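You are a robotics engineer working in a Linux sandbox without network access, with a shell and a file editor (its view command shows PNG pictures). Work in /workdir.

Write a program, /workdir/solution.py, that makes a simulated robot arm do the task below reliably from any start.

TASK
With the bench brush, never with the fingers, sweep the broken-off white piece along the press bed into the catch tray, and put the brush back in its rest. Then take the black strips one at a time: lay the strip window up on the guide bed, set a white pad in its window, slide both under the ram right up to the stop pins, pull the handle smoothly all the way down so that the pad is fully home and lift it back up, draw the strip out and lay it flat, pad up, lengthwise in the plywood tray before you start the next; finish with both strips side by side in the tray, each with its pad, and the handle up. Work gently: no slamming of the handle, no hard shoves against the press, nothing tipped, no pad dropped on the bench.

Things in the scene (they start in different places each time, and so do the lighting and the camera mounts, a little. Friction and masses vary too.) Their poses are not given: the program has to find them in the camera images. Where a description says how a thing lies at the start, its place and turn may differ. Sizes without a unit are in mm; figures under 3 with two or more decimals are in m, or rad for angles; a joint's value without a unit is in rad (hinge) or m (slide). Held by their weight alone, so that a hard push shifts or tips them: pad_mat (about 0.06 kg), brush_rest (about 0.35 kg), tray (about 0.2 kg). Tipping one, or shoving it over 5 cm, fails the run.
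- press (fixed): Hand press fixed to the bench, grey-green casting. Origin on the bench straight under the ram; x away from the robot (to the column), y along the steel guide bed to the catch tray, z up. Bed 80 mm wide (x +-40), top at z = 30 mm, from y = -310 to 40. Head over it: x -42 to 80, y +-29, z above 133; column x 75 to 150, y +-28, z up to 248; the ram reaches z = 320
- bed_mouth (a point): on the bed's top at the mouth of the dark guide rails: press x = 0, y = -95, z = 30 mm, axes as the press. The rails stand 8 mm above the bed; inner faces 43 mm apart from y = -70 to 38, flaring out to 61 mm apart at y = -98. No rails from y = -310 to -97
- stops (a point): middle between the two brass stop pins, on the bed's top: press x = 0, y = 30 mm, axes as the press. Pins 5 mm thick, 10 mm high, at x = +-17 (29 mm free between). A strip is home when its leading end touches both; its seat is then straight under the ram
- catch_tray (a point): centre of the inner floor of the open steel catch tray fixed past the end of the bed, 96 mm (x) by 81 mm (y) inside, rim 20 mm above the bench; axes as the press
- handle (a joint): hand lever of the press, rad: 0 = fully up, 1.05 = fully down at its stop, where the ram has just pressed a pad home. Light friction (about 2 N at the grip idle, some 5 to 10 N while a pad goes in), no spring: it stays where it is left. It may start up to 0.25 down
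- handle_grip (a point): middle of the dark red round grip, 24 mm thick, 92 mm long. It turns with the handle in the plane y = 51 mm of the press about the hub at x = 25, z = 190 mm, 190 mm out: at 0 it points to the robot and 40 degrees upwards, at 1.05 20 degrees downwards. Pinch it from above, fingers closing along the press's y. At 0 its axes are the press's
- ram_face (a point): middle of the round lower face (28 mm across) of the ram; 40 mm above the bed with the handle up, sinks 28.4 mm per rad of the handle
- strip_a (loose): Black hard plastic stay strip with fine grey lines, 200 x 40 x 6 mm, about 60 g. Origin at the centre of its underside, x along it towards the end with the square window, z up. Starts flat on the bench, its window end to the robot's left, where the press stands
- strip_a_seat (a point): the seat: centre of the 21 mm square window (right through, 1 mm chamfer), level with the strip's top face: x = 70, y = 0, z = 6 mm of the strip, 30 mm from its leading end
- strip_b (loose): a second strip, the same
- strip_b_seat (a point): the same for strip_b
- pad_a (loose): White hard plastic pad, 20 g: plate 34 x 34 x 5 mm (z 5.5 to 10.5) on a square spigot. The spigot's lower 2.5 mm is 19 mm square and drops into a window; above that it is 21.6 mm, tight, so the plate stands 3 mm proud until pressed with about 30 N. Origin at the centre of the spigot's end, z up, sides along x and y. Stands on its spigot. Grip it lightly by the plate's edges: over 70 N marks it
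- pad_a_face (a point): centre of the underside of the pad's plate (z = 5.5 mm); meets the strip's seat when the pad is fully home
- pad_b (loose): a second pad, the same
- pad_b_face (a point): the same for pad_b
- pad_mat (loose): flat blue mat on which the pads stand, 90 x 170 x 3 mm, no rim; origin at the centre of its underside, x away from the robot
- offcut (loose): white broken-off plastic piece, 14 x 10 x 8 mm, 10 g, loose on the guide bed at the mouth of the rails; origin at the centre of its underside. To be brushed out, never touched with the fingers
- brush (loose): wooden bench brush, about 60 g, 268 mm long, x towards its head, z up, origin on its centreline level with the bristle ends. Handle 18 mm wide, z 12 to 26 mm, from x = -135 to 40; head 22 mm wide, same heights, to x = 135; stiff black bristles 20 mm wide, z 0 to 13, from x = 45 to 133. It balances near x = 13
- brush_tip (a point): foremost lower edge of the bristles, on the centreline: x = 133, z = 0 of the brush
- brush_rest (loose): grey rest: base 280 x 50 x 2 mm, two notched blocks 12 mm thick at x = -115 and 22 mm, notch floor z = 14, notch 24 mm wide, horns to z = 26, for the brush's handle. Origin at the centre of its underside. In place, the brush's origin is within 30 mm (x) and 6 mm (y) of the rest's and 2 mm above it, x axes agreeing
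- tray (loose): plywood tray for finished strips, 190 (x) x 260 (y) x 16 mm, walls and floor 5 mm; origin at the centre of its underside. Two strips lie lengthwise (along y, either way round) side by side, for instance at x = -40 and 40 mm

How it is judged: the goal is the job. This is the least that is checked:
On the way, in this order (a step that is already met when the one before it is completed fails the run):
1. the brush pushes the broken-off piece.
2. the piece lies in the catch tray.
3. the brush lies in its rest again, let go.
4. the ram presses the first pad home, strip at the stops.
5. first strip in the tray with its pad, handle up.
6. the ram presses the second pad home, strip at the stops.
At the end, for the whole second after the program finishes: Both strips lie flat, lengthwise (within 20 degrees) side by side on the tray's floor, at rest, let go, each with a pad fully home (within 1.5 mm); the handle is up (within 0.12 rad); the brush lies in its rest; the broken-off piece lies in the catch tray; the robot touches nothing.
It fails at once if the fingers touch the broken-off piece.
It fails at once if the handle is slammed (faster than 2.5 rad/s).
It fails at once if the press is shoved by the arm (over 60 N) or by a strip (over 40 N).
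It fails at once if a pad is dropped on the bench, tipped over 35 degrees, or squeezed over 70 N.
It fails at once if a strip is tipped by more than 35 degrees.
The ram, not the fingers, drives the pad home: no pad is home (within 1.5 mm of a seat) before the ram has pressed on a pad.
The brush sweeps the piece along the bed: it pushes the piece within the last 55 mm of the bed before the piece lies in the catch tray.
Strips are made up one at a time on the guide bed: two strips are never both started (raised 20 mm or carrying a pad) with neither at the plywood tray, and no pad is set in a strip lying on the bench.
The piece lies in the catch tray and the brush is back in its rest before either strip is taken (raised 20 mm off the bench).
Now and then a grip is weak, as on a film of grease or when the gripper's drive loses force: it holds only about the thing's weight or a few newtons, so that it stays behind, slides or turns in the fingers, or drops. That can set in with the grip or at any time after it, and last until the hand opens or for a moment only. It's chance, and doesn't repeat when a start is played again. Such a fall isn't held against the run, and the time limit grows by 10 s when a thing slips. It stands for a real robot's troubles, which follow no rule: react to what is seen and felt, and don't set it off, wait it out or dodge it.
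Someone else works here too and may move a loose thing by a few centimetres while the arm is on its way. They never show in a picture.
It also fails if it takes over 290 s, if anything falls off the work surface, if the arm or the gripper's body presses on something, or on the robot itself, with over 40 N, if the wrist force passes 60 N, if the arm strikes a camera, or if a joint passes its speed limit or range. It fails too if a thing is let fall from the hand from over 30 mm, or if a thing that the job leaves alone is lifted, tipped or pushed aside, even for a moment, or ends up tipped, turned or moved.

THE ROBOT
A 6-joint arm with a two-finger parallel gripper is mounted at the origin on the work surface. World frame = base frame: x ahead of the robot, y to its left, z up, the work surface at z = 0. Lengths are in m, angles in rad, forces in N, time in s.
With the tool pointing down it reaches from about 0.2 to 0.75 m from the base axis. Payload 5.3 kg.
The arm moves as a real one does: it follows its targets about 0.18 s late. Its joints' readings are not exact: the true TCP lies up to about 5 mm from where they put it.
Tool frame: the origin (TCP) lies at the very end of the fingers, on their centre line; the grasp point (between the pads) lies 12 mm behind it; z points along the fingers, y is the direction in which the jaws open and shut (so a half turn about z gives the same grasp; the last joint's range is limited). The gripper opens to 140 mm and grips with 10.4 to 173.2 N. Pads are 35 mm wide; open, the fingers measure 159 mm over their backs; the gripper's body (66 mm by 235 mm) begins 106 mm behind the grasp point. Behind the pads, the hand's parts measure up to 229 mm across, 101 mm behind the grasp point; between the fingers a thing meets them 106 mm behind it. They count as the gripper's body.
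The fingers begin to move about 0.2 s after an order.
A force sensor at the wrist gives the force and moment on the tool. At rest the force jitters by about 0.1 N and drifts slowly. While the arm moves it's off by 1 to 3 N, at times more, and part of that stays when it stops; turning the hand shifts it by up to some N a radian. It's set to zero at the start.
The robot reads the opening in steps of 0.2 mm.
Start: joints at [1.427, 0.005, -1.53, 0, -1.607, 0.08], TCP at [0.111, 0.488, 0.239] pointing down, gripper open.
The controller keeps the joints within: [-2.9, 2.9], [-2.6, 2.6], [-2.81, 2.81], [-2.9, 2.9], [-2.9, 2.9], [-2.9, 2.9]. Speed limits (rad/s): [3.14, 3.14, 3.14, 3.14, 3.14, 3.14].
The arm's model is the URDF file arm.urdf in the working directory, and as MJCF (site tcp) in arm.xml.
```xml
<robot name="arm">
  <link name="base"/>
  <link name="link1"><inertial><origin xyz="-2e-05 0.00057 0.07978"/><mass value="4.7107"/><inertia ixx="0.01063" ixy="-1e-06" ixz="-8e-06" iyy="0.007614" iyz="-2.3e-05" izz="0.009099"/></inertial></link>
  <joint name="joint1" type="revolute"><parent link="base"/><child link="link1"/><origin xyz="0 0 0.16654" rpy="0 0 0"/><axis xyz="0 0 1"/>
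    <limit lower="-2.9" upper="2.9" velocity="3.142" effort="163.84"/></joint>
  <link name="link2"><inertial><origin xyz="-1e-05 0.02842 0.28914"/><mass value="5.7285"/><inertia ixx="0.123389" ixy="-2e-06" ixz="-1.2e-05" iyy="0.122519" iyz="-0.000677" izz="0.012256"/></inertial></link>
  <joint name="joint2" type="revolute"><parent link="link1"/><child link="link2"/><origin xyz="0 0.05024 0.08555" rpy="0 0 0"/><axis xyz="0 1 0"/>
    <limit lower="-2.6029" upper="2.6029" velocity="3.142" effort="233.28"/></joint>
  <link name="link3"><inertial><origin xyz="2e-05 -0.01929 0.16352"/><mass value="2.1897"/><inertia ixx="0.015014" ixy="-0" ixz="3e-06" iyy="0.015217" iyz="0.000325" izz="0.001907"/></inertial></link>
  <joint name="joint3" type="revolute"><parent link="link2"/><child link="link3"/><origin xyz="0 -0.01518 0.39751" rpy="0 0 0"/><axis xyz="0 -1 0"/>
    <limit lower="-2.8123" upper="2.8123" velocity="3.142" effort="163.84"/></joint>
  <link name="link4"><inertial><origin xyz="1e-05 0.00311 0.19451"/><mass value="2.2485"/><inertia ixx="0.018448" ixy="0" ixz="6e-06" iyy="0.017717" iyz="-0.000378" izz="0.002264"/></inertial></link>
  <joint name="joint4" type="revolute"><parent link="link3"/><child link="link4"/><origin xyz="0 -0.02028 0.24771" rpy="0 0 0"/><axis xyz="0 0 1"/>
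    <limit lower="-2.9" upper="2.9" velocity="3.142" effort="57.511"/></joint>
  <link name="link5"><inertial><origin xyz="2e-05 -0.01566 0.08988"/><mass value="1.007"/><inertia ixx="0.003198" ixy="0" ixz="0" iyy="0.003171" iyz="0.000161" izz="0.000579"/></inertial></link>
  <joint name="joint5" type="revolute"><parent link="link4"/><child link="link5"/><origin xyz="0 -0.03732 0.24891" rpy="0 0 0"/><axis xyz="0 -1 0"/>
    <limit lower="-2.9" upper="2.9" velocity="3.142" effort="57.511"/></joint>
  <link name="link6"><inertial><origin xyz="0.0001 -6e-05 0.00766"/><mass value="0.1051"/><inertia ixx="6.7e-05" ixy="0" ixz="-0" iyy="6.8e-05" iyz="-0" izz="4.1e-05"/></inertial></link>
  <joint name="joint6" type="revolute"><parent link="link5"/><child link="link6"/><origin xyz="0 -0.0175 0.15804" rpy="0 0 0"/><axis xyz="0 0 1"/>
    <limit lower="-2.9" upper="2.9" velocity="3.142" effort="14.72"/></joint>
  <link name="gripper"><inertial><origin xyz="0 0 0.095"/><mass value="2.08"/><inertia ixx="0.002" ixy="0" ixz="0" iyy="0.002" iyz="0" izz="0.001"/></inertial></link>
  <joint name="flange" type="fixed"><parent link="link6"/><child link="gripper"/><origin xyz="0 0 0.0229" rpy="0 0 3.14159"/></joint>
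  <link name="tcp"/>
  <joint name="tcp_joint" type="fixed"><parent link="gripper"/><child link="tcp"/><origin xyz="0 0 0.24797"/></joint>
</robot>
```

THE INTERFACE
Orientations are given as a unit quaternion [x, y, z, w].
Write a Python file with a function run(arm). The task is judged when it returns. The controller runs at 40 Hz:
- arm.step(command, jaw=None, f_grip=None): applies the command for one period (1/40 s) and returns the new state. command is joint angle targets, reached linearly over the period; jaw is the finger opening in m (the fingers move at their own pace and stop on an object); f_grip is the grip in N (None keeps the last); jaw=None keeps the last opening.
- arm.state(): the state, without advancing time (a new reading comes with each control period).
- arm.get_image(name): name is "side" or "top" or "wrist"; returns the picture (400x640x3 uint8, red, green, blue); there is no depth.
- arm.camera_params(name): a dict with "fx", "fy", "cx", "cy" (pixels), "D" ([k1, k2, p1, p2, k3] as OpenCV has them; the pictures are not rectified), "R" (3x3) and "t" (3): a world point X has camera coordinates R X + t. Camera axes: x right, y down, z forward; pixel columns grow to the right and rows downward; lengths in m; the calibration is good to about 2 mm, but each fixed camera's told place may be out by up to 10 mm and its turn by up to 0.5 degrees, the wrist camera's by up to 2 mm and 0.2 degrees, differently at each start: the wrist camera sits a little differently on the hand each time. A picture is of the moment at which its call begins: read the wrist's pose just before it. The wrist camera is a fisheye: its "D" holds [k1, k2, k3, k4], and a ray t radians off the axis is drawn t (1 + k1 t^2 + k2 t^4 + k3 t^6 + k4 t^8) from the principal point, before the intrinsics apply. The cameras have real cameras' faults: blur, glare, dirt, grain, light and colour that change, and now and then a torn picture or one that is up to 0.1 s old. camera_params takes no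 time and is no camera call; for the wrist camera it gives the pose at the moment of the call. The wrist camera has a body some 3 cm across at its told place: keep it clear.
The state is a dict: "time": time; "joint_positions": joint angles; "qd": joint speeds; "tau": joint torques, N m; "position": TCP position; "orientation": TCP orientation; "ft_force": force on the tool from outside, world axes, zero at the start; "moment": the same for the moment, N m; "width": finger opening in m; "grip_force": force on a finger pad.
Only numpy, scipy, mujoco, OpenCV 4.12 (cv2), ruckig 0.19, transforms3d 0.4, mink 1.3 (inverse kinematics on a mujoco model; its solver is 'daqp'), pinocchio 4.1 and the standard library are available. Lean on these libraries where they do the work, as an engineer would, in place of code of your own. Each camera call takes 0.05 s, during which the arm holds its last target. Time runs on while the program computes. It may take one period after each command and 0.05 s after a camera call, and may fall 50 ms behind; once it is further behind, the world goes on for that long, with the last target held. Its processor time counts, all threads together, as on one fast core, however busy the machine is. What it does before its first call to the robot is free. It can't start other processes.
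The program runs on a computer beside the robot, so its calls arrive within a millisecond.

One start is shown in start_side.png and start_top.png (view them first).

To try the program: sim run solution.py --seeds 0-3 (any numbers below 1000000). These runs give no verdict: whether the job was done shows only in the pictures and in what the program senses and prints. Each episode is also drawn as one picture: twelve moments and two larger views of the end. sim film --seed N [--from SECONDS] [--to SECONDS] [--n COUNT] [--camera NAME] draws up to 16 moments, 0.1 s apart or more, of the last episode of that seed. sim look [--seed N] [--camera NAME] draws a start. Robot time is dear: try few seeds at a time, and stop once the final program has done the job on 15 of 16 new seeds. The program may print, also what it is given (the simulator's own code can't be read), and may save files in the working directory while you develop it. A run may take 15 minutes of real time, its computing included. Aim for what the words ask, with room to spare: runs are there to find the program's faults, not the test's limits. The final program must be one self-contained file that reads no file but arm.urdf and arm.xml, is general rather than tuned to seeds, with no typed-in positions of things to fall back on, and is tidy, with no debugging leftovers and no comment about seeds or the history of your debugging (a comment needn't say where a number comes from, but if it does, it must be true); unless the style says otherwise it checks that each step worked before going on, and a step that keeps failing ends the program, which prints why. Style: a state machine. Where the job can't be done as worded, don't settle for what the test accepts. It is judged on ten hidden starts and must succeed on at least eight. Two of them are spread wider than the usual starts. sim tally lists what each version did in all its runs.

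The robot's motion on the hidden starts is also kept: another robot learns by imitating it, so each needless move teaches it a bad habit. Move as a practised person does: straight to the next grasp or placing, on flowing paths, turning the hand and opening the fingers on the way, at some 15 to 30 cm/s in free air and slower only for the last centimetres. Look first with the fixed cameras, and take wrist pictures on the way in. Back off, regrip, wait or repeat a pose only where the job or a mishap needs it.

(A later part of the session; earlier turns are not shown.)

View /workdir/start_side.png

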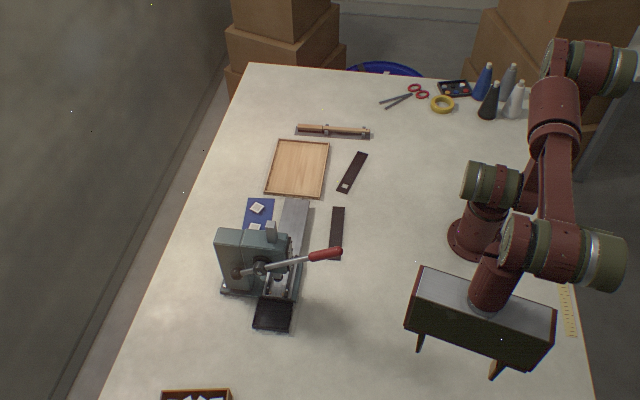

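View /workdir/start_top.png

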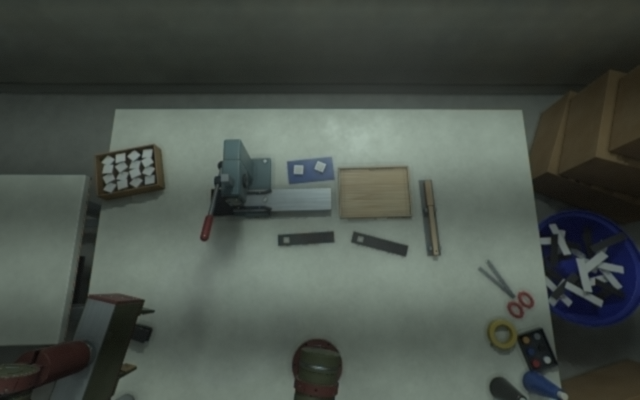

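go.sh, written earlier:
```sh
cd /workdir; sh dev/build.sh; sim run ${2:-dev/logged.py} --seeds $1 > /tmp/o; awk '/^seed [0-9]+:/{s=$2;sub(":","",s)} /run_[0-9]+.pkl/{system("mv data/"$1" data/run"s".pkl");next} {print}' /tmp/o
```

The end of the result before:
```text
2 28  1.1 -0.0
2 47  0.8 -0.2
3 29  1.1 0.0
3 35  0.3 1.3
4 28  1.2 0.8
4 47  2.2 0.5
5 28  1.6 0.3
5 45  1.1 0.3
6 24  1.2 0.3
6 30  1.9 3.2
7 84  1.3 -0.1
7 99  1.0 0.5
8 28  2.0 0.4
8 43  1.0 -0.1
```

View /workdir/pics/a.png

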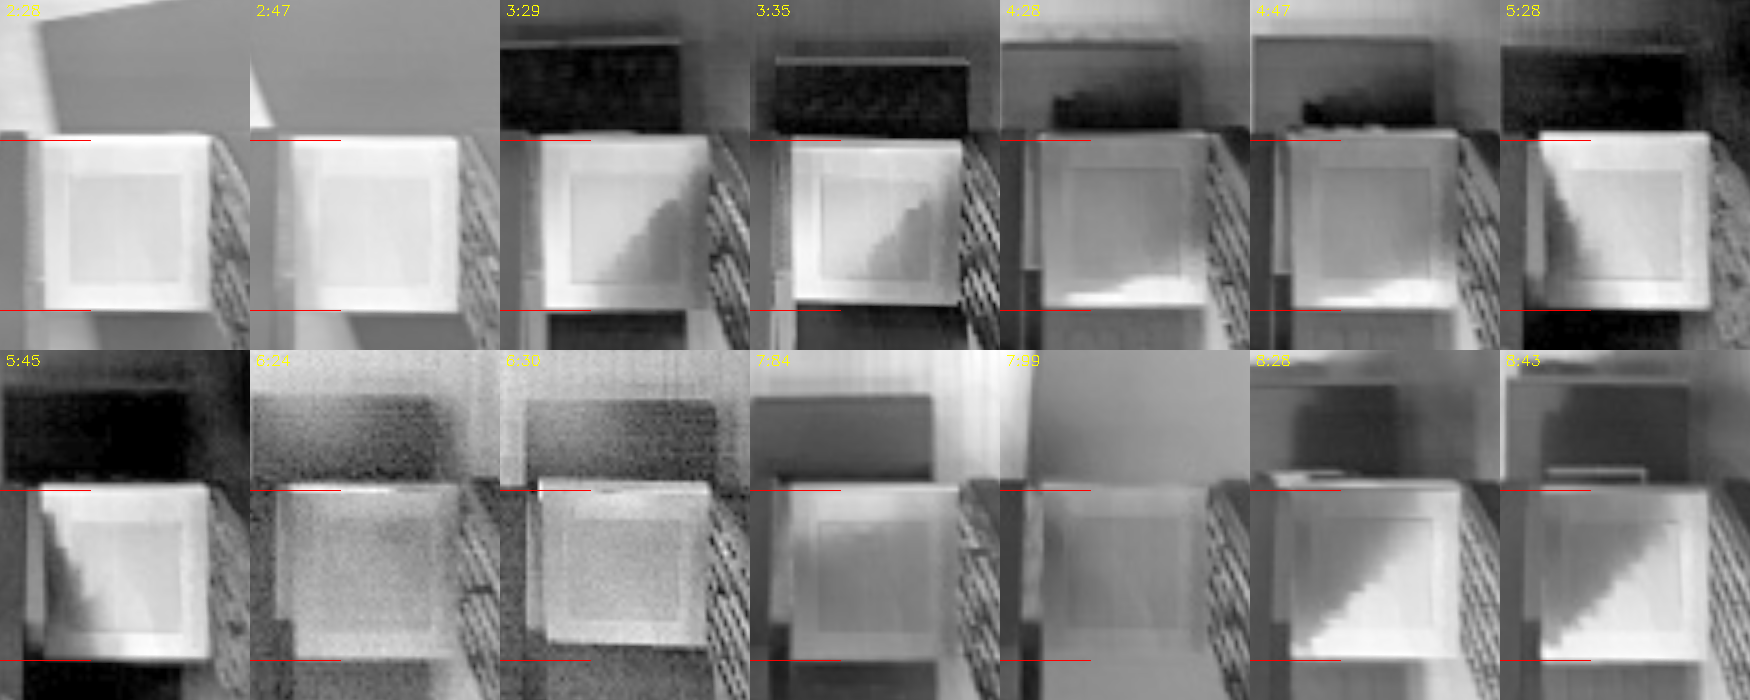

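```bash
cd /workdir && cat > /tmp/t.py <<'EOF'
exec(open('dev/off.py').read())
import time
screws=SCREWS.about(BETWEEN_SCREWS);near=PRESS_NEAR.about(BETWEEN_SCREWS)
for s in '12345678':
    L=load(s);V=L['views']
    side=[f for f in V[1]['fits'] if f[0]=='PRESS_FROM_SIDE'][0][1][0];top=[f for f in V[0]['fits'] if f[0]=='PRESS_FROM_TOP'][0][1][0]
    late=[np.degrees(heading(v['press'])) for v in V if v['state']=='take_handle'][0]
    print(s,'side %.2f top %.2f late %.2f'%(np.degrees(heading(side)),np.degrees(heading(top)),late))
    n=0
    for i,v in enumerate(V):
        if any(f[0]=='SCREWS' for f in v['fits']) and v['state']=='sweep' and n<7:
            n+=1;w=mk(v);t0=time.process_time()
            g=frame(*top[:3,3],heading(side))
            pose=w.search(PRESS_ROUGH,g,.03,[0.],2.5*MM)[0][1]
            sc,gu=w.search(screws,pose@frame(*BETWEEN_SCREWS),(10*MM,14*MM),[0.],.7*MM)[0]
            a=w.fit(screws,gu,(MM,MM,0,.03,0,0),(1.5,1.5))
            base=frame(*a.pose[:3,3],heading(side))
            fs=[w.fit(near,base@frame(yaw=y),(0,0,0,.005,0,0),(2,2)) for y in turns(1.5,.75)]
            print('   ',i,'sc %.2f'%sc,P(a.pose),'%.2f'%a.support,' '.join('%.2f/%.2f'%(np.degrees(heading(f.pose)),f.support) for f in fs),'%.0fms'%((time.process_time()-t0)*1e3))
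EOF
python /tmp/t.py
```

```text
1 side 1.87 top 1.70 late 2.47
    10 sc 0.29 (524.3 302.8 0.0 y2.13 p-0.00) 1.00 0.16/0.49 1.49/0.56 2.44/0.77 2.56/0.78 3.05/0.51 44ms
    11 sc 0.41 (525.4 301.8 0.0 y2.08 p-0.00) 1.00 0.98/0.64 1.47/0.67 2.06/0.82 2.29/0.87 3.04/0.71 45ms
2 side -2.67 top -2.03 late -2.74
    10 sc 0.25 (503.9 227.2 0.0 y-2.23 p-0.00) 0.97 -4.04/0.55 -3.01/0.65 -2.43/0.71 -2.36/0.70 -1.12/0.63 34ms
    11 sc 0.35 (504.5 225.5 0.0 y-2.80 p-0.00) 1.00 -3.54/0.72 -3.39/0.70 -2.62/0.72 -2.06/0.64 -1.39/0.61 39ms
3 side 0.39 top 1.00 late 0.25
    10 sc 0.25 (547.5 216.4 0.0 y0.35 p-0.00) 0.96 -0.89/0.60 -0.16/0.53 0.41/0.65 0.96/0.70 1.41/0.58 29ms
    11 sc 0.37 (548.9 214.8 0.0 y0.19 p-0.00) 1.00 -1.06/0.76 -0.14/0.69 0.56/0.78 0.61/0.77 1.58/0.61 30ms
4 side -2.62 top -3.71 late -2.01
    12 sc 0.32 (552.3 189.9 0.0 y-2.69 p-0.00) 1.00 -4.09/0.49 -2.86/0.63 -2.28/0.83 -2.19/0.80 -1.87/0.79 29ms
    13 sc 0.42 (553.5 189.0 0.0 y-2.68 p-0.00) 1.00 -3.69/0.59 -2.84/0.78 -2.35/0.86 -2.08/0.88 -1.91/0.87 28ms
5 side -1.51 top -2.03 late -1.50
    11 sc 0.33 (519.5 286.5 0.0 y-1.44 p-0.00) 1.00 -2.57/0.48 -1.41/0.73 -1.26/0.66 -0.74/0.59 -0.56/0.69 36ms
    12 sc 0.37 (518.5 287.2 0.0 y-1.05 p-0.00) 1.00 -2.49/0.46 -1.70/0.58 -0.93/0.74 -0.87/0.72 -0.29/0.67 33ms
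6 side -1.59 top -0.82 late -0.43
    10 sc 0.17 (527.4 188.7 0.0 y-0.62 p-0.00) 1.00 -3.11/0.37 -2.36/0.38 -1.59/0.42 -0.47/0.63 -0.15/0.66 34ms
    11 sc 0.35 (529.1 187.3 0.0 y-1.31 p-0.00) 1.00 -2.92/0.53 -2.19/0.54 -1.13/0.73 -0.84/0.70 -0.48/0.73 35ms
7 side -1.43 top -1.54 late -1.59
    10 sc 0.27 (531.3 255.8 0.0 y-1.81 p-0.00) 1.00 -2.88/0.56 -1.79/0.62 -1.43/0.69 -1.08/0.71 -0.39/0.56 43ms
    11 sc 0.30 (531.5 255.2 0.0 y-1.61 p-0.00) 1.00 -2.85/0.66 -1.73/0.66 -1.50/0.74 -1.15/0.70 -0.01/0.60 34ms
    12 sc 0.34 (532.1 255.0 0.0 y-1.82 p-0.00) 1.00 -2.68/0.64 -1.76/0.75 -1.59/0.80 -1.27/0.71 -0.09/0.63 35ms
    13 sc 0.36 (532.3 254.6 0.0 y-1.62 p-0.00) 1.00 -2.82/0.61 -1.75/0.78 -1.57/0.79 -1.34/0.72 -0.13/0.65 34ms
    14 sc 0.36 (532.2 254.7 0.0 y-2.05 p-0.00) 1.00 -2.46/0.68 -1.88/0.74 -1.75/0.72 -1.28/0.68 -0.17/0.57 36ms
    15 sc 0.34 (532.2 254.8 0.0 y-1.68 p-0.00) 1.00 -2.47/0.76 -1.85/0.77 -1.76/0.79 -1.27/0.68 -0.49/0.54 37ms
    16 sc 0.35 (532.2 254.9 0.0 y-1.98 p-0.00) 1.00 -2.88/0.62 -1.87/0.72 -1.75/0.75 -1.26/0.71 -0.28/0.52 38ms
8 side 0.75 top 1.15 late 1.59
    10 sc 0.33 (572.7 252.9 0.0 y1.30 p-0.00) 1.00 -0.36/0.40 -0.03/0.44 1.57/0.80 1.69/0.73 1.79/0.69 33ms
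    11 sc 0.45 (573.9 251.9 0.0 y1.07 p-0.00) 1.00 -0.43/0.60 0.65/0.73 1.27/0.83 1.35/0.75 1.56/0.77 31ms
```

```bash
cd /workdir && cat > /tmp/e.py <<'EOF'
import sys;sys.path.insert(0,'/workdir/dev');from ed import edit
edit('p3_job.py',
'        self.direction, self.made_up = np.zeros(6), np.zeros(6)\n',
'        self.direction, self.made_up, self.trim = np.zeros((3, 6))\n        self.planned = deque([self.joints.q] * 4, maxlen=4)\n',
('    def led_target(','    def solve('),'''    def led_target(self, change, elapsed):
        """The joint target: led against the arm's lag and friction, and trimmed by the error left when slow and free."""
        self.direction = np.clip(self.direction + change / 4e-4, -1, 1)
        error = np.zeros(6)
        if np.abs(change).max() < 0.3 * elapsed and np.linalg.norm(self.forces[-1]) < 5:
            self.made_up += (self.direction - self.made_up) * elapsed / FRICTION_LAG
            if self.yielding is None:
                error = np.clip(self.planned[0] - self.state["joint_positions"], -0.005, 0.005)
        self.trim += 0.5 * (error - self.trim)
        self.planned.extend([self.joints.q] * round(elapsed / PERIOD))
        return self.joints.q + change * SERVO_LAG / elapsed + JOINT_FRICTION * (self.direction - self.made_up) + self.trim

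''',
'''        self.base, self.strokes = pose_vector(self.hand), []
''','''        self.base, self.strokes = pose_vector(self.hand), []
        self.planned.extend([np.array(self.state["joint_positions"])] * 4)
''',
('''            if gap(pose, self.strip.pose @ PAD_SEATED) < 2 * MM:''','        line = apply('),'''            x = np.zeros(1)
''',
('    def locate(self','    def align_fixed'),'''    def locate(self, view, thing, riders=(), **limits):
        """Update a thing's pose from a picture, and with it the riders that lie on it."""
        fit = self.find(view, thing, thing.pose if thing.placed is None else thing.placed, **limits)
        if fit is None:
            return False
        for rider in riders:
            if np.isfinite(thing.heights(rider.pose[None, :3, 3])[0]):
                rider.pose = fit.pose @ between(thing.pose, rider.pose)
        unmoved = thing.placed is not None and span(pose_vector(fit.pose) - pose_vector(thing.placed)) < 7 * MM
        thing.pose = self.settle(thing, thing.placed) if unmoved else fit.pose
        return True

    def locate_press(self, view):
        """Update the press from the rails' two screws, which shadows do not shift; its edges help with its turn."""
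        pose = self.press.pose
        if not self.press_seen_near:
            pose = view.search(PRESS_ROUGH, pose, 0.03, [0.0], 2.5 * MM)[0][1]
        screws = SCREWS.about(BETWEEN_SCREWS)
        score, guess = view.search(screws, pose @ frame(*BETWEEN_SCREWS), (0.010, 0.014), [0.0], 0.7 * MM)[0]
        anchor = view.fit(screws, guess, (MM, MM, 0, 0.03, 0, 0), (1.5, 1.5))
        edges = view.fit(PRESS_NEAR.about(BETWEEN_SCREWS), anchor.pose, (0, 0, 0, 0.005, 0, 0), (2, 2))
        found = score > 0.12 and anchor.support > 0.75 and edges.support > 0.4
        if found:
            yaw = np.mean([heading(pose), heading(anchor.pose), heading(edges.pose)])
            self.press.pose = frame(*anchor.pose[:3, 3], yaw) @ frame(*-BETWEEN_SCREWS)
        return found

''',
'''        self.press = Thing(PRESS_NEAR, PRESS_SOLIDS + PRESS_TALL, self.press_from_top)
''','''        yaw = (heading(self.press_from_top) + heading(self.press_from_side)) / 2
        self.press = Thing(PRESS_NEAR, PRESS_SOLIDS + PRESS_TALL, frame(*self.press_from_top[:3, 3], yaw))
''',
('    def locate_window_end','    def confirm'),'''    def window_end_in_place(self, view):
        """Check on the strip on the bed when the hand hides all but its window end."""
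        expected = self.strip.pose @ frame(0.085)
        fit = view.fit(STRIP_NOSE, expected, (3 * MM, 3 * MM, 0, 0.01, 0, 0), (6, 4, 2))
        return fit.support > 0.55 and gap(fit.pose, expected) < 6 * MM

''',
('    def lay_strip(','    def take_pad('),'''    def lay_strip(self):
        strip, place = self.strip, self.press.pose @ STRIP_LAID

        def lies_on_bed(view):
            fit = self.find(view, strip, strip.pose, 0.02, 10)
            if fit is None or gap(fit.pose, place) > 0.01:
                return False
            along = np.clip(between(strip.pose, fit.pose)[0, 3], -MM, MM)   # the fingers fix all but this
            strip.pose = strip.placed = strip.pose @ frame(along)
            return True

        self.carry(place)
        self.robot.finish(0.06)
        self.check_grip(self.robot.look())
        self.robot.finish(0.02)
        self.set_down(place, 3 * MM)
        strip.pose = self.settle(strip, strip.pose)
        self.let_go(0.054, TRAVEL_HEIGHT)
        if not self.confirm(lies_on_bed):
            raise Mishap("the strip does not lie on the bed")
        return self.take_pad

''',
('    def set_pad(','    # ------------------------------------------------------------ states: the handle'),'''    def set_pad(self):
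        robot, pad, strip = self.robot, self.pad, self.strip
        seat = strip.pose @ PAD_SEATED

        def strip_is_there(view):
            self.check_grip(view)
            return strip.placed is None or self.window_end_in_place(view)

        def is_seated(view):
            self.locate_press(view)
            fit = view.fit(PAD, pad.pose, (2 * MM, 2 * MM, 0, 0.1, 0, 0))
            return fit.support > 0.5 and gap(fit.pose, pad.pose) < 3 * MM

        self.carry(seat)
        robot.go(self.holding_at(raised(seat, 9 * MM)), NEAR, 0.045)
        robot.arrive_over(0.5 * MM)
        if not self.confirm(strip_is_there):
            raise Redo("the strip is not where it was laid", self.find_strip_again)
        if not self.feel_for_window(seat):
            raise Redo("the pad does not go into the window", self.find_strip_again)
        pad.pose = at_height(pad.pose, seat[2, 3])
        self.let_go(0.056, LOOK_HEIGHT)
        if not self.confirm(is_seated):
            raise Mishap("the pad does not sit in the window")
        self.pads.remove(pad)
        self.stage, strip.model = "loaded", PADDED_STRIP
        return self.take_strip

    def feel_for_window(self, seat):
        """Lower the pad into the window. If it stays up on the strip, try round about until it goes deeper."""
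        robot, heights = self.robot, {}
        for spot in PROBES:
            heights[spot] = high = self.set_down(seat @ frame(*spot), 5 * MM + max([0.0, *heights.values()]) / 2, 0.007)
            if high < -1.5 * MM:
                raise Mishap("the pad has slid in the fingers", take_afresh=True)
            if high < max(1.3 * MM, max(heights.values()) - 1.5 * MM):
                return True
            robot.go(raised(robot.goal_frame, 4 * MM), NEAR)
            robot.finish()
            deepest = min(heights, key=heights.get)
            if heights[deepest] < high - 1.5 * MM:
                return self.set_down(seat @ frame(*deepest), high + 2 * MM, 0.007) < high - 1.2 * MM
        return False

    def find_strip_again(self):
        """Carry the pad back along the strip until the window shows, and find the strip afresh."""
        robot, strip = self.robot, self.strip
        robot.go(raised(robot.goal_frame, 0.010), NEAR)

        def observe(view):
            self.check_grip(view)
            return self.locate(view, strip)

        strip.placed = None
        self.close_in(lambda: self.holding_at(strip.pose @ frame(-0.020, 0, 0.030)), observe, MM)
        return self.set_pad

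    def slide_in(self):
        robot = self.robot
        forward = self.press.pose[:3, 1]
        _, y, _ = self.in_press(robot.goal_frame @ self.held)
        home = self.press.pose @ STRIP_HOME
        early = 6 * MM
        robot.go(self.holding_at(home @ frame(min(y - STRIP_HOME[1, 3], -early), 0, MM)), NEAR)
        robot.zero_force()
        robot.yielding = np.diag([0.0, 1.0, 1.0])
        robot.go(self.holding_at(home @ frame(-early, 0, MM)), 0.13, 3 * MM)
        felt = robot.feel(forward, early + 5 * MM, 0.009, 5)
        robot.yielding = None
        reached = level(robot.hand @ self.held, self.floor + BED)
        at_stops = felt and between(home, reached)[0, 3] > -3 * MM
        self.strip.pose = self.strip.placed = home if at_stops else reached
        robot.release(0.056)
        self.held, self.astray = None, False
        if not at_stops:
            self.strip.placed = None
            robot.go(at_height(robot.goal_frame, self.floor + LOOK_HEIGHT), NEAR)
            raise Redo("the strip was not felt to reach the stops", self.take_strip)
        return self.take_handle

''',
'STRIP_LAID =','PROBES = [(x * MM, y * MM) for x, y in ((0, 0), (-1.6, 0), (1.6, 0), (0, 1.6), (0, -1.6))]     # tries for the window\nSTRIP_LAID =')
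edit('p4_log.py',"wrapm(Job,'locate_window_end',lambda s,r,v: say('    nose',r,P(s.strip.pose@frame(.07)),","wrapm(Job,'window_end_in_place',lambda s,r,v: say('    nose',r,P(s.strip.pose@frame(.07)),P(between(s.strip.pose@frame(.085),v.rec['fits'][-1][1].pose)),",
"set_pad slide_in","set_pad find_strip_again slide_in",
"wrapm(Job,'slide_in',lambda s,r: say('    home',P(between(s.press.pose,s.strip.pose))))\n",
"wrapm(Robot,'release',pre=lambda s,o: CUR['state']=='slide_in' and say('    home',P(between(CUR['job'].press.pose,s.hand@CUR['job'].held))))\n",
"say('    feel',r,P(s.hand)))","say('    feel',r,P(s.hand),'err',np.round((s.hand[:2,3]-s.trail[-1][:2])*1e3,1)))")
EOF
python /tmp/e.py; sh dev/go.sh 6,7; python dev/sum.py 6 7;python dev/log.py 6 | grep -E "feel|held|nose|press"; python dev/log.py 7 | grep -E "feel|held|nose|press"
```

```text
seed 6: ran (86.01 s, 0.36 s of it while the program computed)
  peaks (forces smoothed over 0.04 s; joint_speed as a share of its limit): {'wrist_N': 24.95, 'joint_speed': 0.49}
  printed:
    53.7 set_pad: it slipped from the fingers; trying again.
    66.7 slide_in: the strip was not felt to reach the stops; trying again.
    84.6 Done: the bed is swept and both strips lie in the tray with their pads pressed home.
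seed 7: ran (83.05 s, 0.4 s of it while the program computed)
  peaks (forces smoothed over 0.04 s; joint_speed as a share of its limit): {'wrist_N': 22.06, 'joint_speed': 0.48}
  printed:
    5.8 sweep: it slipped from the fingers; trying again.
    34.9 slide_in: the strip was not felt to reach the stops; trying again.
    81.6 Done: the bed is swept and both strips lie in the tray with their pads pressed home.
seed 6 drawn, picture: /workdir/pics/film_39_6.png
seed 7 drawn, picture: /workdir/pics/film_39_7.png
2 run
--6: 85s views 56 fix 0.2 -1.0 0.9 floor -1.85 -1.80 | high 0.03 -0.02 -0.66 2.27 2.36 2.38 0.00 -0.04 -0.41 2.33 2.36 2.37 -0.04 -0.02
    home -0.1 -70.0 30.9 0.1 -65.3 31.0 -0.7 -69.3 30.5 | handle 0.197 0.026 0.025 0.017 | swing True 0.996 dy -0.4 False -0.007 dy -0.4 True 1.020 dy -1.4 False 0.026 dy -1.4
    piece [  4. -68.] [  4. -68.] spots 0.56 NONE REST pressfail 
    F sweep 8 return_brush 11 take_strip 31 lay_strip 11 take_handle 24 pull_handle 20 lift_handle 27
    weak ['53.5:set_pad:8', '65.7:slide_in:7', '67.6:take_strip:5']
--7: 82s views 59 fix 0.3 -0.1 0.1 floor -1.82 -1.85 | high 0.04 -0.09 -0.63 2.38 -0.06 -0.18 -0.49 -0.09 -0.04
    home -0.1 -65.4 31.0 0.3 -69.7 31.4 -0.2 -70.2 30.9 | handle 0.202 0.020 0.023 0.024 | swing True 1.001 dy 0.3 False -0.001 dy 0.3 True 1.015 dy 0.4 False 0.016 dy 0.4
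    piece [ -2. -60.] [ -2. -60.] spots 0.46 NONE PADDED_STRIP pressfail 
    F return_brush 10 take_strip 13 take_handle 9 pull_handle 18 lift_handle 26
    weak ['5.6:sweep:7']
  5.56     held (8.5 0.0 -12.6 y0.00 p17.75) w 18.0
  7.83     press True (528.7 243.3 0.0 y-0.83 p-0.00) ['SCR 1.00', 'PRE 0.69'] sc 0.25
  8.06     press True (530.1 242.5 0.0 y-0.91 p-0.00) ['SCR 1.00', 'PRE 0.71'] sc 0.35
  8.61     feel True (525.5 -27.4 39.4 y89.18 p-17.84) err [-0.3  1.6]
 14.33     feel True (438.2 -433.3 11.4 y-1.89 p-17.73) err [-0.2 -0.3]
 17.73     feel True (400.6 -217.2 -1.9 y82.34 p-0.02) err [0.  0.1]
 18.21     held (-1.0 0.0 -1.6 y0.00 p0.16) w 39.4
 20.66     feel True (526.7 28.9 29.1 y89.16 p-0.18) err [0.  0.8]
 22.96     held (-0.2 0.0 -4.7 y0.00 p0.01) w 33.7
 24.11     nose True (527.7 97.7 28.1 y89.16 p-0.00) (-0.7 0.6 0.0 y-0.10 p-0.00) 0.97
 24.56     feel True (527.4 98.8 38.6 y89.19 p-0.09) err [-0.3  1.2]
 25.48     feel True (527.6 95.3 38.7 y89.21 p0.06) err [-0.1 -0.8]
 26.38     feel True (527.4 99.9 38.7 y89.13 p-0.07) err [-0.4  0.7]
 27.63     feel True (526.1 97.0 36.4 y89.21 p0.06) err [ 0.  -0.7]
 27.88     press True (528.8 242.8 -1.9 y-0.85 p-0.00) ['SCR 1.00', 'PRE 0.73'] sc 0.46
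 29.21     feel False (524.7 -47.5 28.7 y89.05 p-0.08) err [-0.9 -0.2]
 29.58     held (74.4 0.0 -0.1 y0.00 p0.08) w 39.9
 31.58     feel True (526.6 98.4 29.1 y89.12 p-0.06) err [-0.1 -1.1]
 41.98     feel False (526.0 98.5 28.6 y89.21 p-0.06) err [-0.7  0.7]
 42.36     held (74.2 0.0 -0.5 y0.00 p0.07) w 39.6
 45.28     feel True (602.9 -307.8 3.5 y88.50 p-0.11) err [-0.   0.2]
 48.81     feel True (419.6 35.2 -1.8 y90.60 p0.03) err [ 0.  -0.1]
 49.28     held (0.1 0.0 -1.9 y0.00 p-0.03) w 39.4
 51.03     feel True (525.5 27.5 29.7 y89.10 p0.03) err [-0.1 -0.6]
 53.43     held (-0.8 0.0 -4.6 y0.00 p0.07) w 33.7
 57.08     held (-0.0 0.0 -4.9 y0.00 p0.02) w 33.7
 58.43     nose True (526.6 97.3 28.2 y89.10 p-0.00) (-0.7 0.4 0.0 y-0.18 p-0.00) 1.00
 58.88     feel True (526.2 98.5 38.9 y89.14 p-0.12) err [-0.4  1.4]
 59.81     feel True (526.6 94.2 39.0 y89.12 p0.12) err [ 0.  -1.3]
 60.71     feel True (526.2 99.7 39.0 y89.06 p-0.11) err [-0.4  1. ]
 61.98     feel True (525.1 96.3 36.6 y89.16 p0.08) err [ 0.1 -0.9]
 62.23     press True (528.9 242.8 -1.8 y-0.80 p-0.00) ['SCR 1.00', 'PRE 0.78'] sc 0.47
 63.56     feel False (523.4 -48.6 28.9 y89.02 p0.01) err [-0.9 -0.9]
 63.93     held (75.0 0.0 -0.0 y0.00 p-0.00) w 39.9
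 66.41     feel False (527.0 102.5 29.2 y89.21 p-0.00) err [ 0.1 -0.3]
 67.48     feel True (525.5 95.7 28.0 y89.39 p0.06) err [-1.4 -1. ]
 67.96     held (78.0 0.0 -2.0 y0.00 p-0.27) w 39.6
 69.08     feel True (526.1 95.7 31.2 y89.19 p0.33) err [-0.7 -1.2]
 80.06     feel False (526.2 98.6 28.7 y89.26 p-0.05) err [-0.6  0.7]
 80.43     held (74.2 0.0 -0.5 y0.00 p0.07) w 39.4
 83.36     feel True (524.6 -307.0 3.6 y88.34 p-0.08) err [-0.  -0.5]
 84.56 ** Done: the bed is swept and both strips lie in the tray with their pads pressed home.
  5.42     held (8.7 0.0 -12.6 y0.00 p17.75) w 18.0
  9.07     held (8.7 0.0 -12.7 y0.00 p17.76) w 18.0
 11.47     press True (533.2 310.5 0.0 y-1.76 p-0.00) ['SCR 1.00', 'PRE 0.58'] sc 0.31
 11.62     press True (533.5 310.0 0.0 y-1.65 p-0.00) ['SCR 1.00', 'PRE 0.78'] sc 0.29
 12.19     feel True (525.4 39.4 39.5 y88.34 p-17.83) err [-0.2  0.7]
 18.04     feel True (443.2 -392.4 11.4 y-8.65 p-17.77) err [ 0.1 -0.2]
 21.49     feel True (377.8 -224.2 -1.8 y79.87 p-0.01) err [0.  0.1]
 21.97     held (-0.7 0.0 -1.8 y0.00 p0.10) w 39.4
 24.77     feel True (527.3 95.0 29.4 y88.38 p-0.08) err [-0.  -0.1]
 27.14     held (0.1 0.0 -4.8 y0.00 p-0.05) w 33.7
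 28.44     nose True (529.2 164.0 28.2 y88.38 p-0.00) (-0.7 0.5 0.0 y-0.02 p-0.00) 1.00
 28.89     feel True (529.1 165.2 38.9 y88.34 p0.01) err [-0.2  0.6]
 30.17     feel True (529.2 163.0 36.5 y88.38 p0.02) err [-0. -0.]
 30.42     press True (532.6 310.9 -1.8 y-1.66 p-0.00) ['SCR 1.00', 'PRE 0.80'] sc 0.45
 31.74     feel False (524.6 18.0 29.3 y88.29 p0.02) err [-0.5 -1. ]
 32.12     held (74.6 0.0 -0.3 y0.00 p0.05) w 39.9
 34.62     feel False (528.5 171.0 29.5 y88.34 p-0.05) err [-0.1 -0.4]
 35.77     feel False (527.9 164.9 28.8 y88.51 p0.14) err [-0.3 -1.2]
 36.14     held (76.2 0.0 0.2 y0.00 p-0.13) w 39.9
 37.17     feel True (528.6 165.1 29.4 y88.26 p0.06) err [ 0.2 -0.8]
 47.77     feel False (527.8 166.4 28.8 y88.36 p-0.03) err [-0.6  0.4]
 48.14     held (74.5 0.0 -0.6 y0.00 p0.05) w 39.4
 51.27     feel True (597.7 -270.4 3.6 y88.28 p0.02) err [ 0.3 -0.6]
 55.07     feel True (398.8 150.3 -1.8 y96.22 p-0.03) err [-0.2  0.2]
 55.54     held (-0.7 0.0 -1.6 y0.00 p0.10) w 39.4
 57.42     feel True (526.3 96.1 29.3 y88.30 p-0.10) err [-0.1 -0.7]
 59.87     held (0.5 0.0 -5.0 y0.00 p0.01) w 33.7
 61.39     nose True (528.3 165.4 28.2 y88.30 p-0.00) (-0.1 0.9 0.0 y0.07 p-0.00) 1.00
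 62.22     feel True (528.3 164.6 36.5 y88.32 p-0.01) err [-0. -0.]
 62.47     press True (532.6 310.8 -1.8 y-1.68 p-0.00) ['SCR 1.00', 'PRE 0.82'] sc 0.44
 63.79     feel False (523.5 19.5 29.3 y88.19 p-0.01) err [-0.5 -1. ]
 64.17     held (74.9 0.0 -0.4 y0.00 p0.01) w 39.9
 66.17     feel True (528.1 165.8 29.4 y88.28 p0.02) err [-0.3 -1.3]
 76.97     feel False (527.7 166.3 28.7 y88.35 p-0.03) err [-0.7  0.4]
 77.34     held (74.4 0.0 -0.6 y0.00 p0.05) w 39.4
 80.39     feel True (519.0 -269.0 3.7 y88.19 p-0.03) err [ 0.2 -0.7]
 81.59 ** Done: the bed is swept and both strips lie in the tray with their pads pressed home.
```

```bash
cd /workdir && ls dev; python dev/tk.py 6 23.6 26.5 2; python dev/tk.py 7 33.4 34.8 2;  python dev/tk.py 6 66.6 69.2 3
```

```text
build.sh
cap.py
coarse.py
comp.py
ed.py
fine.py
fing.py
go.sh
hd.py
ident.py
log.py
logged.py
meas.py
mv.py
off.py
p1_vision.py
p2_models.py
p3_job.py
p4_log.py
rect.py
show.py
sum.py
survey.py
tk.py
vis.py
23.61 set_pad [611.2  75.3  49.9] [105.2  -0.0] err [14.8 -4.1  3.1] F [ 1.9 -1.2  1.2] w 33.7 g 20.0
23.66 set_pad [600.5  78.2  49.9] [103.1  -0.0] err [16.7 -5.1  2.6] F [ 1.1 -0.7  0.0] w 33.7 g 20.0
23.71 set_pad [589.0  81.3  49.9] [100.9  -0.0] err [18.7 -5.7  2.1] F [ 0.2 -0.8 -0.4] w 33.7 g 20.0
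23.76 set_pad [577.4  84.4  49.9] [98.7 -0.0] err [19.7 -5.8  1.8] F [ 0.0 -0.9 -0.6] w 33.7 g 20.0
23.81 set_pad [565.9  87.5  49.9] [96.5 -0.0] err [20.1 -5.8  1.8] F [-0.5  0.5  0.1] w 33.7 g 20.0
23.86 set_pad [554.9  90.5  49.7] [94.4 -0.0] err [19.6 -5.4  1.9] F [-2.0  0.8  0.5] w 33.7 g 20.0
23.91 set_pad [545.3  93.1  48.8] [92.5 -0.0] err [18.0 -4.6  2.8] F [-1.2  0.9  0.5] w 33.7 g 20.0
23.96 set_pad [537.8  95.1  47.2] [91.1 -0.0] err [15.3 -3.7  4.0] F [-1.8  0.7 -0.4] w 33.7 g 20.0
24.01 set_pad [532.5  96.6  45.8] [90.1 -0.0] err [11.9 -2.7  4.2] F [-0.7  1.6 -0.5] w 33.7 g 20.0
24.06 set_pad [529.3  97.4  45.4] [89.5 -0.0] err [ 8.3 -1.7  3.5] F [-1.2  0.7 -0.7] w 33.7 g 20.0
24.11 set_pad [528.0  97.8  45.4] [89.2 -0.0] err [ 4.8 -0.7  2.6] F [-1.3  0.6 -1.2] w 33.7 g 20.0
24.21 set_pad [527.7  97.8  43.8] [89.2 -0.0] err [1.0 1.0 2.9] F [-1.2  0.4  0.4] w 33.7 g 20.0
24.26 set_pad [527.7  97.7  42.0] [89.2 -0.0] err [0.4 1.3 3.4] F [-0.7  0.5 -1.3] w 33.7 g 20.0
24.31 set_pad [527.7  97.7  40.5] [89.2 -0.0] err [0.3 1.3 3.7] F [-0.7  0.4  0.6] w 33.7 g 20.0
24.36 set_pad [527.7  97.7  39.8] [89.2 -0.0] err [0.3 1.3 2.9] F [0.1 0.4 0.1] w 33.7 g 20.0
24.41 set_pad [527.7  97.7  39.5] [89.2 -0.0] err [0.1 1.3 1.8] F [-0.6  0.1 -0.3] w 33.7 g 20.0
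24.46 set_pad [527.7  97.7  39.1] [89.2 -0.0] err [-0.1  1.2  1.0] F [-0.7  0.0 -0.5] w 33.7 g 20.0
24.51 set_pad [527.7  97.7  38.8] [89.2 -0.0] err [-0.3  1.2  0.4] F [-0.2  0.1 -0.6] w 33.7 g 20.0
24.56 set_pad [527.7  97.7  38.4] [89.2 -0.0] err [-0.3  1.2  0.2] F [-0.9 -0.1  4.4] w 33.7 g 20.0
24.61 set_pad [527.4  98.8  38.8] [89.2 -0.1] err [ 0.0  0.0 -0.3] F [-0.9 -0.0  5.4] w 33.7 g 20.0
24.66 set_pad [527.4  98.8  39.7] [89.2 -0.1] err [ 0.0  0.0 -1.2] F [-0.8 -0.1  5.1] w 33.7 g 20.0
24.71 set_pad [527.4  98.8  41.2] [89.2 -0.1] err [ 0.1  0.0 -2.6] F [-0.9 -0.1  5.3] w 33.7 g 20.0
24.76 set_pad [527.4  98.8  42.3] [89.2 -0.1] err [ 0.1  0.0 -3.6] F [-0.7 -0.1 -0.6] w 33.7 g 20.0
24.81 set_pad [527.4  98.8  42.6] [89.2 -0.1] err [-0.4 -0.1 -3.0] F [-0.9 -0.1 -0.5] w 33.7 g 20.0
24.86 set_pad [527.4  98.8  42.6] [89.2 -0.1] err [-1.0 -0.2 -1.6] F [-0.7 -0.0 -0.1] w 33.7 g 20.0
24.91 set_pad [527.4  98.3  42.3] [89.2 -0.1] err [-1.0  0.6  0.0] F [-0.0  0.2  0.6] w 33.7 g 20.0
24.96 set_pad [527.6  97.2  41.9] [89.2 -0.0] err [-0.8  1.9  0.9] F [0.7 0.1 1.0] w 33.7 g 20.0
25.01 set_pad [527.7  96.3  41.5] [89.2 -0.0] err [-0.8  2.5  1.3] F [0.2 0.6 0.7] w 33.7 g 20.0
25.06 set_pad [527.7  96.1  41.1] [89.2 -0.0] err [-0.7  2.0  1.7] F [0.2 0.3 0.4] w 33.7 g 20.0
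25.11 set_pad [527.7  96.1  40.8] [89.2 -0.0] err [-0.7  1.4  2.0] F [-0.1  0.3 -0.0] w 33.7 g 20.0
25.16 set_pad [527.7  96.1  40.4] [89.2 -0.0] err [0.0 1.2 2.4] F [-0.6  0.4 -0.6] w 33.7 g 20.0
25.21 set_pad [527.7  96.1  40.1] [89.2 -0.0] err [1.3 1.0 2.7] F [0.8 0.9 0.5] w 33.7 g 20.0
25.26 set_pad [527.7  96.1  39.7] [89.2 -0.0] err [2.0 0.3 2.7] F [0.3 0.1 0.3] w 33.7 g 20.0
25.31 set_pad [527.7  96.1  39.4] [89.2 -0.0] err [ 1.8 -0.2  2.4] F [0.3 0.1 0.8] w 33.7 g 20.0
25.36 set_pad [527.7  96.1  39.0] [89.2 -0.0] err [ 1.1 -0.5  1.7] F [-0.4  0.4  0.1] w 33.7 g 20.0
25.41 set_pad [527.7  96.1  38.7] [89.2 -0.0] err [ 0.4 -0.7  1.0] F [-0.3  0.3 -0.4] w 33.7 g 20.0
25.46 set_pad [527.7  96.1  38.3] [89.2 -0.0] err [-0.1 -0.8  0.5] F [-0.3  0.2 -0.1] w 33.7 g 20.0
25.51 set_pad [527.6  95.3  38.7] [89.2  0.1] err [ 0.0 -0.0 -0.1] F [-0.9  0.5  6.5] w 33.7 g 20.0
25.56 set_pad [527.6  95.3  39.2] [89.2  0.1] err [ 0.0  0.0 -0.6] F [-0.7  0.4  5.9] w 33.7 g 20.0
25.61 set_pad [527.6  95.3  40.5] [89.2  0.1] err [ 0.0 -0.0 -1.9] F [-0.9  0.5  5.8] w 33.7 g 20.0
25.66 set_pad [527.6  95.3  41.9] [89.2  0.1] err [ 0.1 -0.0 -3.2] F [-1.2 -0.0  2.0] w 33.7 g 20.0
25.71 set_pad [527.6  95.3  42.7] [89.2  0.1] err [-0.5 -0.2 -3.1] F [-0.7 -0.0 -1.3] w 33.7 g 20.0
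25.76 set_pad [527.6  95.3  42.7] [89.2  0.1] err [-0.9 -0.2 -1.5] F [-0.6  0.0 -0.0] w 33.7 g 20.0
25.81 set_pad [527.6  95.5  42.6] [89.2  0.1] err [-0.6 -0.3  0.2] F [-0.1  0.3  0.5] w 33.7 g 20.0
25.86 set_pad [527.7  96.4  42.2] [89.2  0.0] err [ 0.1 -1.0  1.5] F [0.7 0.4 0.7] w 33.7 g 20.0
25.91 set_pad [527.7  97.8  41.8] [89.2  0.0] err [ 0.2 -2.5  2.1] F [ 0.1 -0.3 -0.0] w 33.7 g 20.0
25.96 set_pad [527.7  99.0  41.4] [89.2 -0.0] err [ 0.1 -3.0  2.6] F [-0.1 -0.4 -0.2] w 33.7 g 20.0
26.01 set_pad [527.7  99.3  41.0] [89.2 -0.0] err [-0.1 -2.4  2.9] F [-0.4  0.2 -0.2] w 33.7 g 20.0
26.06 set_pad [527.7  99.3  40.7] [89.2 -0.0] err [ 0.3 -1.4  3.1] F [-0.1  0.5  1.0] w 33.7 g 20.0
26.11 set_pad [527.7  99.3  40.3] [89.2 -0.0] err [ 1.3 -0.6  2.9] F [-0.1  0.1 -0.1] w 33.7 g 20.0
26.16 set_pad [527.7  99.3  40.0] [89.2 -0.0] err [1.9 0.1 2.6] F [ 0.1 -0.2 -0.2] w 33.7 g 20.0
26.21 set_pad [527.7  99.3  39.6] [89.2 -0.0] err [2.0 0.9 2.1] F [ 0.2  0.7 -0.4] w 33.7 g 20.0
26.26 set_pad [527.7  99.3  39.3] [89.2 -0.0] err [1.5 1.1 1.6] F [0.5 0.1 0.1] w 33.7 g 20.0
26.31 set_pad [527.7  99.3  38.9] [89.2 -0.0] err [0.5 0.9 0.9] F [-0.5  0.1 -0.4] w 33.7 g 20.0
26.36 set_pad [527.7  99.3  38.6] [89.2 -0.0] err [-0.3  0.7  0.3] F [-0.4  0.1 -0.9] w 33.7 g 20.0
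26.41 set_pad [527.4  99.9  38.8] [89.1 -0.1] err [ 0.1  0.0 -0.0] F [-0.5  0.0  6.9] w 33.7 g 20.0
26.46 set_pad [527.4  99.9  39.2] [89.1 -0.1] err [ 0.0  0.0 -0.5] F [-0.0 -0.0  7.0] w 33.7 g 20.0
33.42 slide_in [528.3 160.6  29.5] [88.3 -0.0] err [-0.1 -4.1 -0.0] F [ 0.7  1.1 -1.1] w 39.9 g 15.0
33.47 slide_in [528.3 161.3  29.5] [88.3 -0.0] err [-0.1 -2.0 -0.0] F [ 0.4  0.8 -0.7] w 39.9 g 15.0
33.52 slide_in [528.3 161.8  29.5] [88.3 -0.0] err [-0.1 -0.9 -0.1] F [ 0.1  0.0 -0.5] w 39.9 g 15.0
33.57 slide_in [528.3 162.2  29.5] [88.3 -0.0] err [-0.2 -0.6 -0.1] F [-0.1 -0.2 -0.4] w 39.9 g 15.0
33.62 slide_in [528.3 162.7  29.5] [88.3 -0.0] err [-0.2 -0.6 -0.1] F [-0.2 -0.4 -0.5] w 39.9 g 15.0
33.67 slide_in [528.3 163.1  29.5] [88.3 -0.0] err [-0.2 -0.7 -0.1] F [-0.3 -0.4 -0.6] w 39.9 g 15.0
33.72 slide_in [528.3 163.6  29.5] [88.3 -0.0] err [-0.1 -0.8 -0.1] F [-0.3 -0.4 -0.6] w 39.9 g 15.0
33.77 slide_in [528.4 164.0  29.5] [88.3 -0.0] err [-0.1 -0.8 -0.1] F [-0.2 -0.4 -0.6] w 39.9 g 15.0
33.82 slide_in [528.4 164.5  29.5] [88.3 -0.0] err [-0.1 -0.8 -0.0] F [-0.3 -0.5 -0.4] w 39.9 g 15.0
33.87 slide_in [528.4 164.9  29.5] [88.3 -0.0] err [-0.1 -0.8 -0.0] F [-0.3 -0.4 -0.4] w 39.9 g 15.0
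33.92 slide_in [528.4 165.4  29.5] [88.3 -0.0] err [-0.1 -0.9  0.0] F [-0.2 -0.4 -0.8] w 39.9 g 15.0
33.97 slide_in [528.4 165.8  29.5] [88.3 -0.0] err [-0.0 -0.8  0.0] F [-0.3 -0.2 -0.7] w 39.9 g 15.0
34.02 slide_in [528.4 166.3  29.5] [88.3 -0.0] err [-0.0 -0.8  0.0] F [-0.2 -0.3 -0.7] w 39.9 g 15.0
34.07 slide_in [528.4 166.7  29.5] [88.3 -0.0] err [-0.1 -0.8 -0.0] F [-0.2 -0.3 -0.5] w 39.9 g 15.0
34.12 slide_in [528.4 167.2  29.5] [88.3 -0.0] err [-0.0 -0.7  0.0] F [-0.3 -0.3 -0.2] w 39.9 g 15.0
34.17 slide_in [528.5 167.6  29.5] [88.3 -0.0] err [-0.1 -0.8 -0.0] F [-0.2 -1.3 -0.3] w 39.9 g 15.0
34.22 slide_in [528.5 168.1  29.5] [88.3 -0.0] err [-0.1 -0.8 -0.0] F [-0.3 -1.3 -0.3] w 39.9 g 15.0
34.27 slide_in [528.5 168.5  29.5] [88.3 -0.0] err [-0.2 -0.8 -0.1] F [-0.0 -1.2 -0.4] w 39.9 g 15.0
34.32 slide_in [528.5 169.0  29.5] [88.3 -0.0] err [-0.1 -0.8 -0.0] F [-0.4 -1.4 -0.3] w 39.9 g 15.0
34.37 slide_in [528.5 169.4  29.5] [88.3 -0.0] err [-0.1 -0.8  0.0] F [-0.5 -1.4 -0.2] w 39.9 g 15.0
34.42 slide_in [528.5 169.9  29.5] [88.3 -0.0] err [-0.1 -0.8 -0.0] F [-0.3 -1.2 -0.2] w 39.9 g 15.0
34.47 slide_in [528.5 170.3  29.5] [88.3 -0.0] err [-0.1 -0.8  0.0] F [-0.6 -1.3 -0.3] w 39.9 g 15.0
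34.52 slide_in [528.6 170.8  29.5] [88.3 -0.0] err [-0.1 -0.7  0.0] F [-0.4 -1.4 -0.1] w 39.9 g 15.0
34.57 slide_in [528.6 171.2  29.5] [88.3 -0.0] err [-0.1 -0.7 -0.0] F [-0.5 -1.1  0.1] w 39.9 g 15.0
34.62 slide_in [528.6 171.3  29.5] [88.3 -0.0] err [-0.1 -0.4  0.0] F [-0.6 -1.0  0.0] w 39.9 g 15.0
34.67 slide_in [528.6 171.3  29.5] [88.3 -0.0] err [-0.1 -0.1 -0.0] F [-0.6 -1.2 -0.1] w 39.9 g 15.0
34.72 slide_in [528.6 171.3  29.5] [88.3 -0.0] err [-0.0  0.0  0.0] F [-0.5 -1.1  0.0] w 39.9 g 15.0
34.77 slide_in [528.6 171.3  29.5] [88.3 -0.0] err [-0.1  0.1 -0.0] F [-0.6 -1.2  0.1] w 39.9 g 15.0
66.61 slide_in [526.9 102.8  29.2] [89.2  0.0] err [0.1 0.1 0.0] F [-0.7 -0.2 -0.2] w 39.9 g 4.4
66.68 take_str [526.9 102.8  29.3] [89.2  0.0] err [ 0.1  0.1 -0.0] F [-0.3  0.2 -0.1] w 50.4 g 0.0
66.76 take_str [526.9 102.8  31.6] [89.2  0.0] err [-0.4 -0.0 -2.3] F [-0.8  0.1 -0.9] w 54.8 g 0.0
66.83 take_str [526.9 102.8  40.7] [89.2  0.0] err [ -1.2  -0.2 -10.0] F [-0.7  0.0 -3.1] w 55.8 g 0.0
67.01 take_str [527.0 102.1  66.1] [89.2  0.0] err [ -0.4   0.7 -11.6] F [ 0.6 -1.5  1.4] w 56.1 g 0.0
67.08 take_str [526.9  99.6  63.4] [89.3  0.0] err [0.9 3.4 1.3] F [0.3 1.8 5.1] w 56.1 g 0.0
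67.16 take_str [526.9  97.2  53.7] [89.4  0.0] err [ 1.3  3.8 11.9] F [-0.9 -0.1  3.9] w 56.1 g 0.0
67.23 take_str [526.9  96.7  42.5] [89.4  0.0] err [ 1.8  1.8 16.7] F [0.8 0.0 2.2] w 56.1 g 0.0
67.31 take_str [526.9  96.7  34.7] [89.4  0.0] err [ 1.3  0.4 11.9] F [ 0.1 -0.3 -0.0] w 56.1 g 0.0
67.38 take_str [526.9  96.7  30.7] [89.4  0.0] err [-0.4 -0.7  4.3] F [-0.7 -0.1 -2.1] w 56.1 g 0.0
67.46 take_str [526.9  96.7  29.6] [89.4  0.0] err [-1.4 -1.0 -0.8] F [-0.4  0.3 -2.4] w 56.1 g 0.0
67.53 take_str [525.5  95.7  28.2] [89.4  0.1] err [ 0.2  0.1 -0.2] F [-4.9  0.5 20.8] w 56.1 g 10.8
67.61 take_str [525.5  95.7  28.8] [89.4  0.1] err [ 0.3 -0.1 -0.7] F [-0.4  2.7  0.8] w 56.1 g 0.6
67.68 take_str [525.5  95.7  28.8] [89.4  0.1] err [ 0.9 -1.4 -0.1] F [ 0.1  0.4 -0.9] w 56.1 g 0.0
67.76 take_str [525.5  95.7  28.8] [89.4  0.1] err [ 1.5 -2.0  1.0] F [ 0.1 -0.0  0.3] w 56.1 g 0.0
67.83 take_str [525.5  95.7  28.8] [89.4  0.1] err [ 1.8 -2.0  1.6] F [-0.0  0.4  0.3] w 49.5 g 0.0
67.91 take_str [525.5  95.7  28.8] [89.4  0.1] err [ 1.8 -1.9  1.8] F [-0.2  0.5  0.5] w 39.6 g 15.0
67.98 slide_in [525.5  95.7  28.9] [89.4  0.1] err [ 1.8 -2.0  1.8] F [0.7 1.0 3.6] w 39.6 g 15.0
68.06 slide_in [525.7  94.6  29.3] [89.4  0.1] err [ 1.6 -0.9  1.3] F [1.4 1.3 4.1] w 39.6 g 15.0
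68.13 slide_in [526.3  91.7  30.6] [89.3  0.2] err [1.0 1.8 0.0] F [-0.5  2.8  1.9] w 39.6 g 15.0
68.21 slide_in [526.7  89.5  31.5] [89.2  0.3] err [ 0.9  2.6 -0.7] F [-0.1  0.1 -0.4] w 39.6 g 15.0
68.28 slide_in [526.7  89.7  31.6] [89.2  0.3] err [ 0.4  0.6 -0.7] F [ 0.1 -0.8 -0.4] w 39.6 g 15.0
68.36 slide_in [526.8  90.4  31.6] [89.2  0.3] err [-0.3 -0.3 -0.7] F [-0.1  0.2 -0.5] w 39.6 g 15.0
68.43 slide_in [526.8  91.1  31.6] [89.2  0.3] err [-0.7 -1.0 -0.7] F [ 0.0  0.4 -0.6] w 39.6 g 15.0
68.51 slide_in [526.8  91.7  31.6] [89.2  0.3] err [-0.9 -1.7 -0.7] F [ 0.3 -0.5 -0.7] w 39.6 g 15.0
68.58 slide_in [526.8  92.4  31.6] [89.2  0.3] err [-1.1 -2.0 -0.7] F [-0.2 -0.0 -0.8] w 39.6 g 15.0
68.66 slide_in [526.8  93.1  31.6] [89.2  0.3] err [-1.4 -1.9 -0.7] F [ 0.0 -0.1 -0.8] w 39.6 g 15.0
68.73 slide_in [526.8  93.8  31.6] [89.2  0.3] err [-1.5 -1.8 -0.7] F [ 0.6 -1.0 -1.0] w 39.6 g 15.0
68.81 slide_in [526.8  94.4  31.6] [89.2  0.3] err [-1.2 -1.4 -0.4] F [-0.6  0.3 -0.3] w 39.6 g 15.0
68.88 slide_in [526.8  95.1  31.6] [89.2  0.3] err [-0.8 -1.1 -0.3] F [-0.2  0.3 -0.5] w 39.6 g 15.0
68.96 slide_in [526.8  95.8  31.6] [89.2  0.3] err [-0.5 -0.9 -0.3] F [-0.1  0.2 -0.7] w 39.6 g 15.0
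69.03 slide_in [526.8  96.5  31.6] [89.2  0.3] err [-0.4 -0.9 -0.4] F [ 0.0 -3.4 -0.5] w 39.6 g 15.0
69.11 slide_in [526.1  95.7  31.2] [89.2  0.3] err [-0.1  0.0 -0.0] F [ 0.2 -7.7 -0.2] w 39.6 g 15.0
69.18 slide_in [526.1  95.7  31.2] [89.2  0.3] err [-0.1  0.0 -0.1] F [ 0.0 -7.4 -0.7] w 39.6 g 15.0
```

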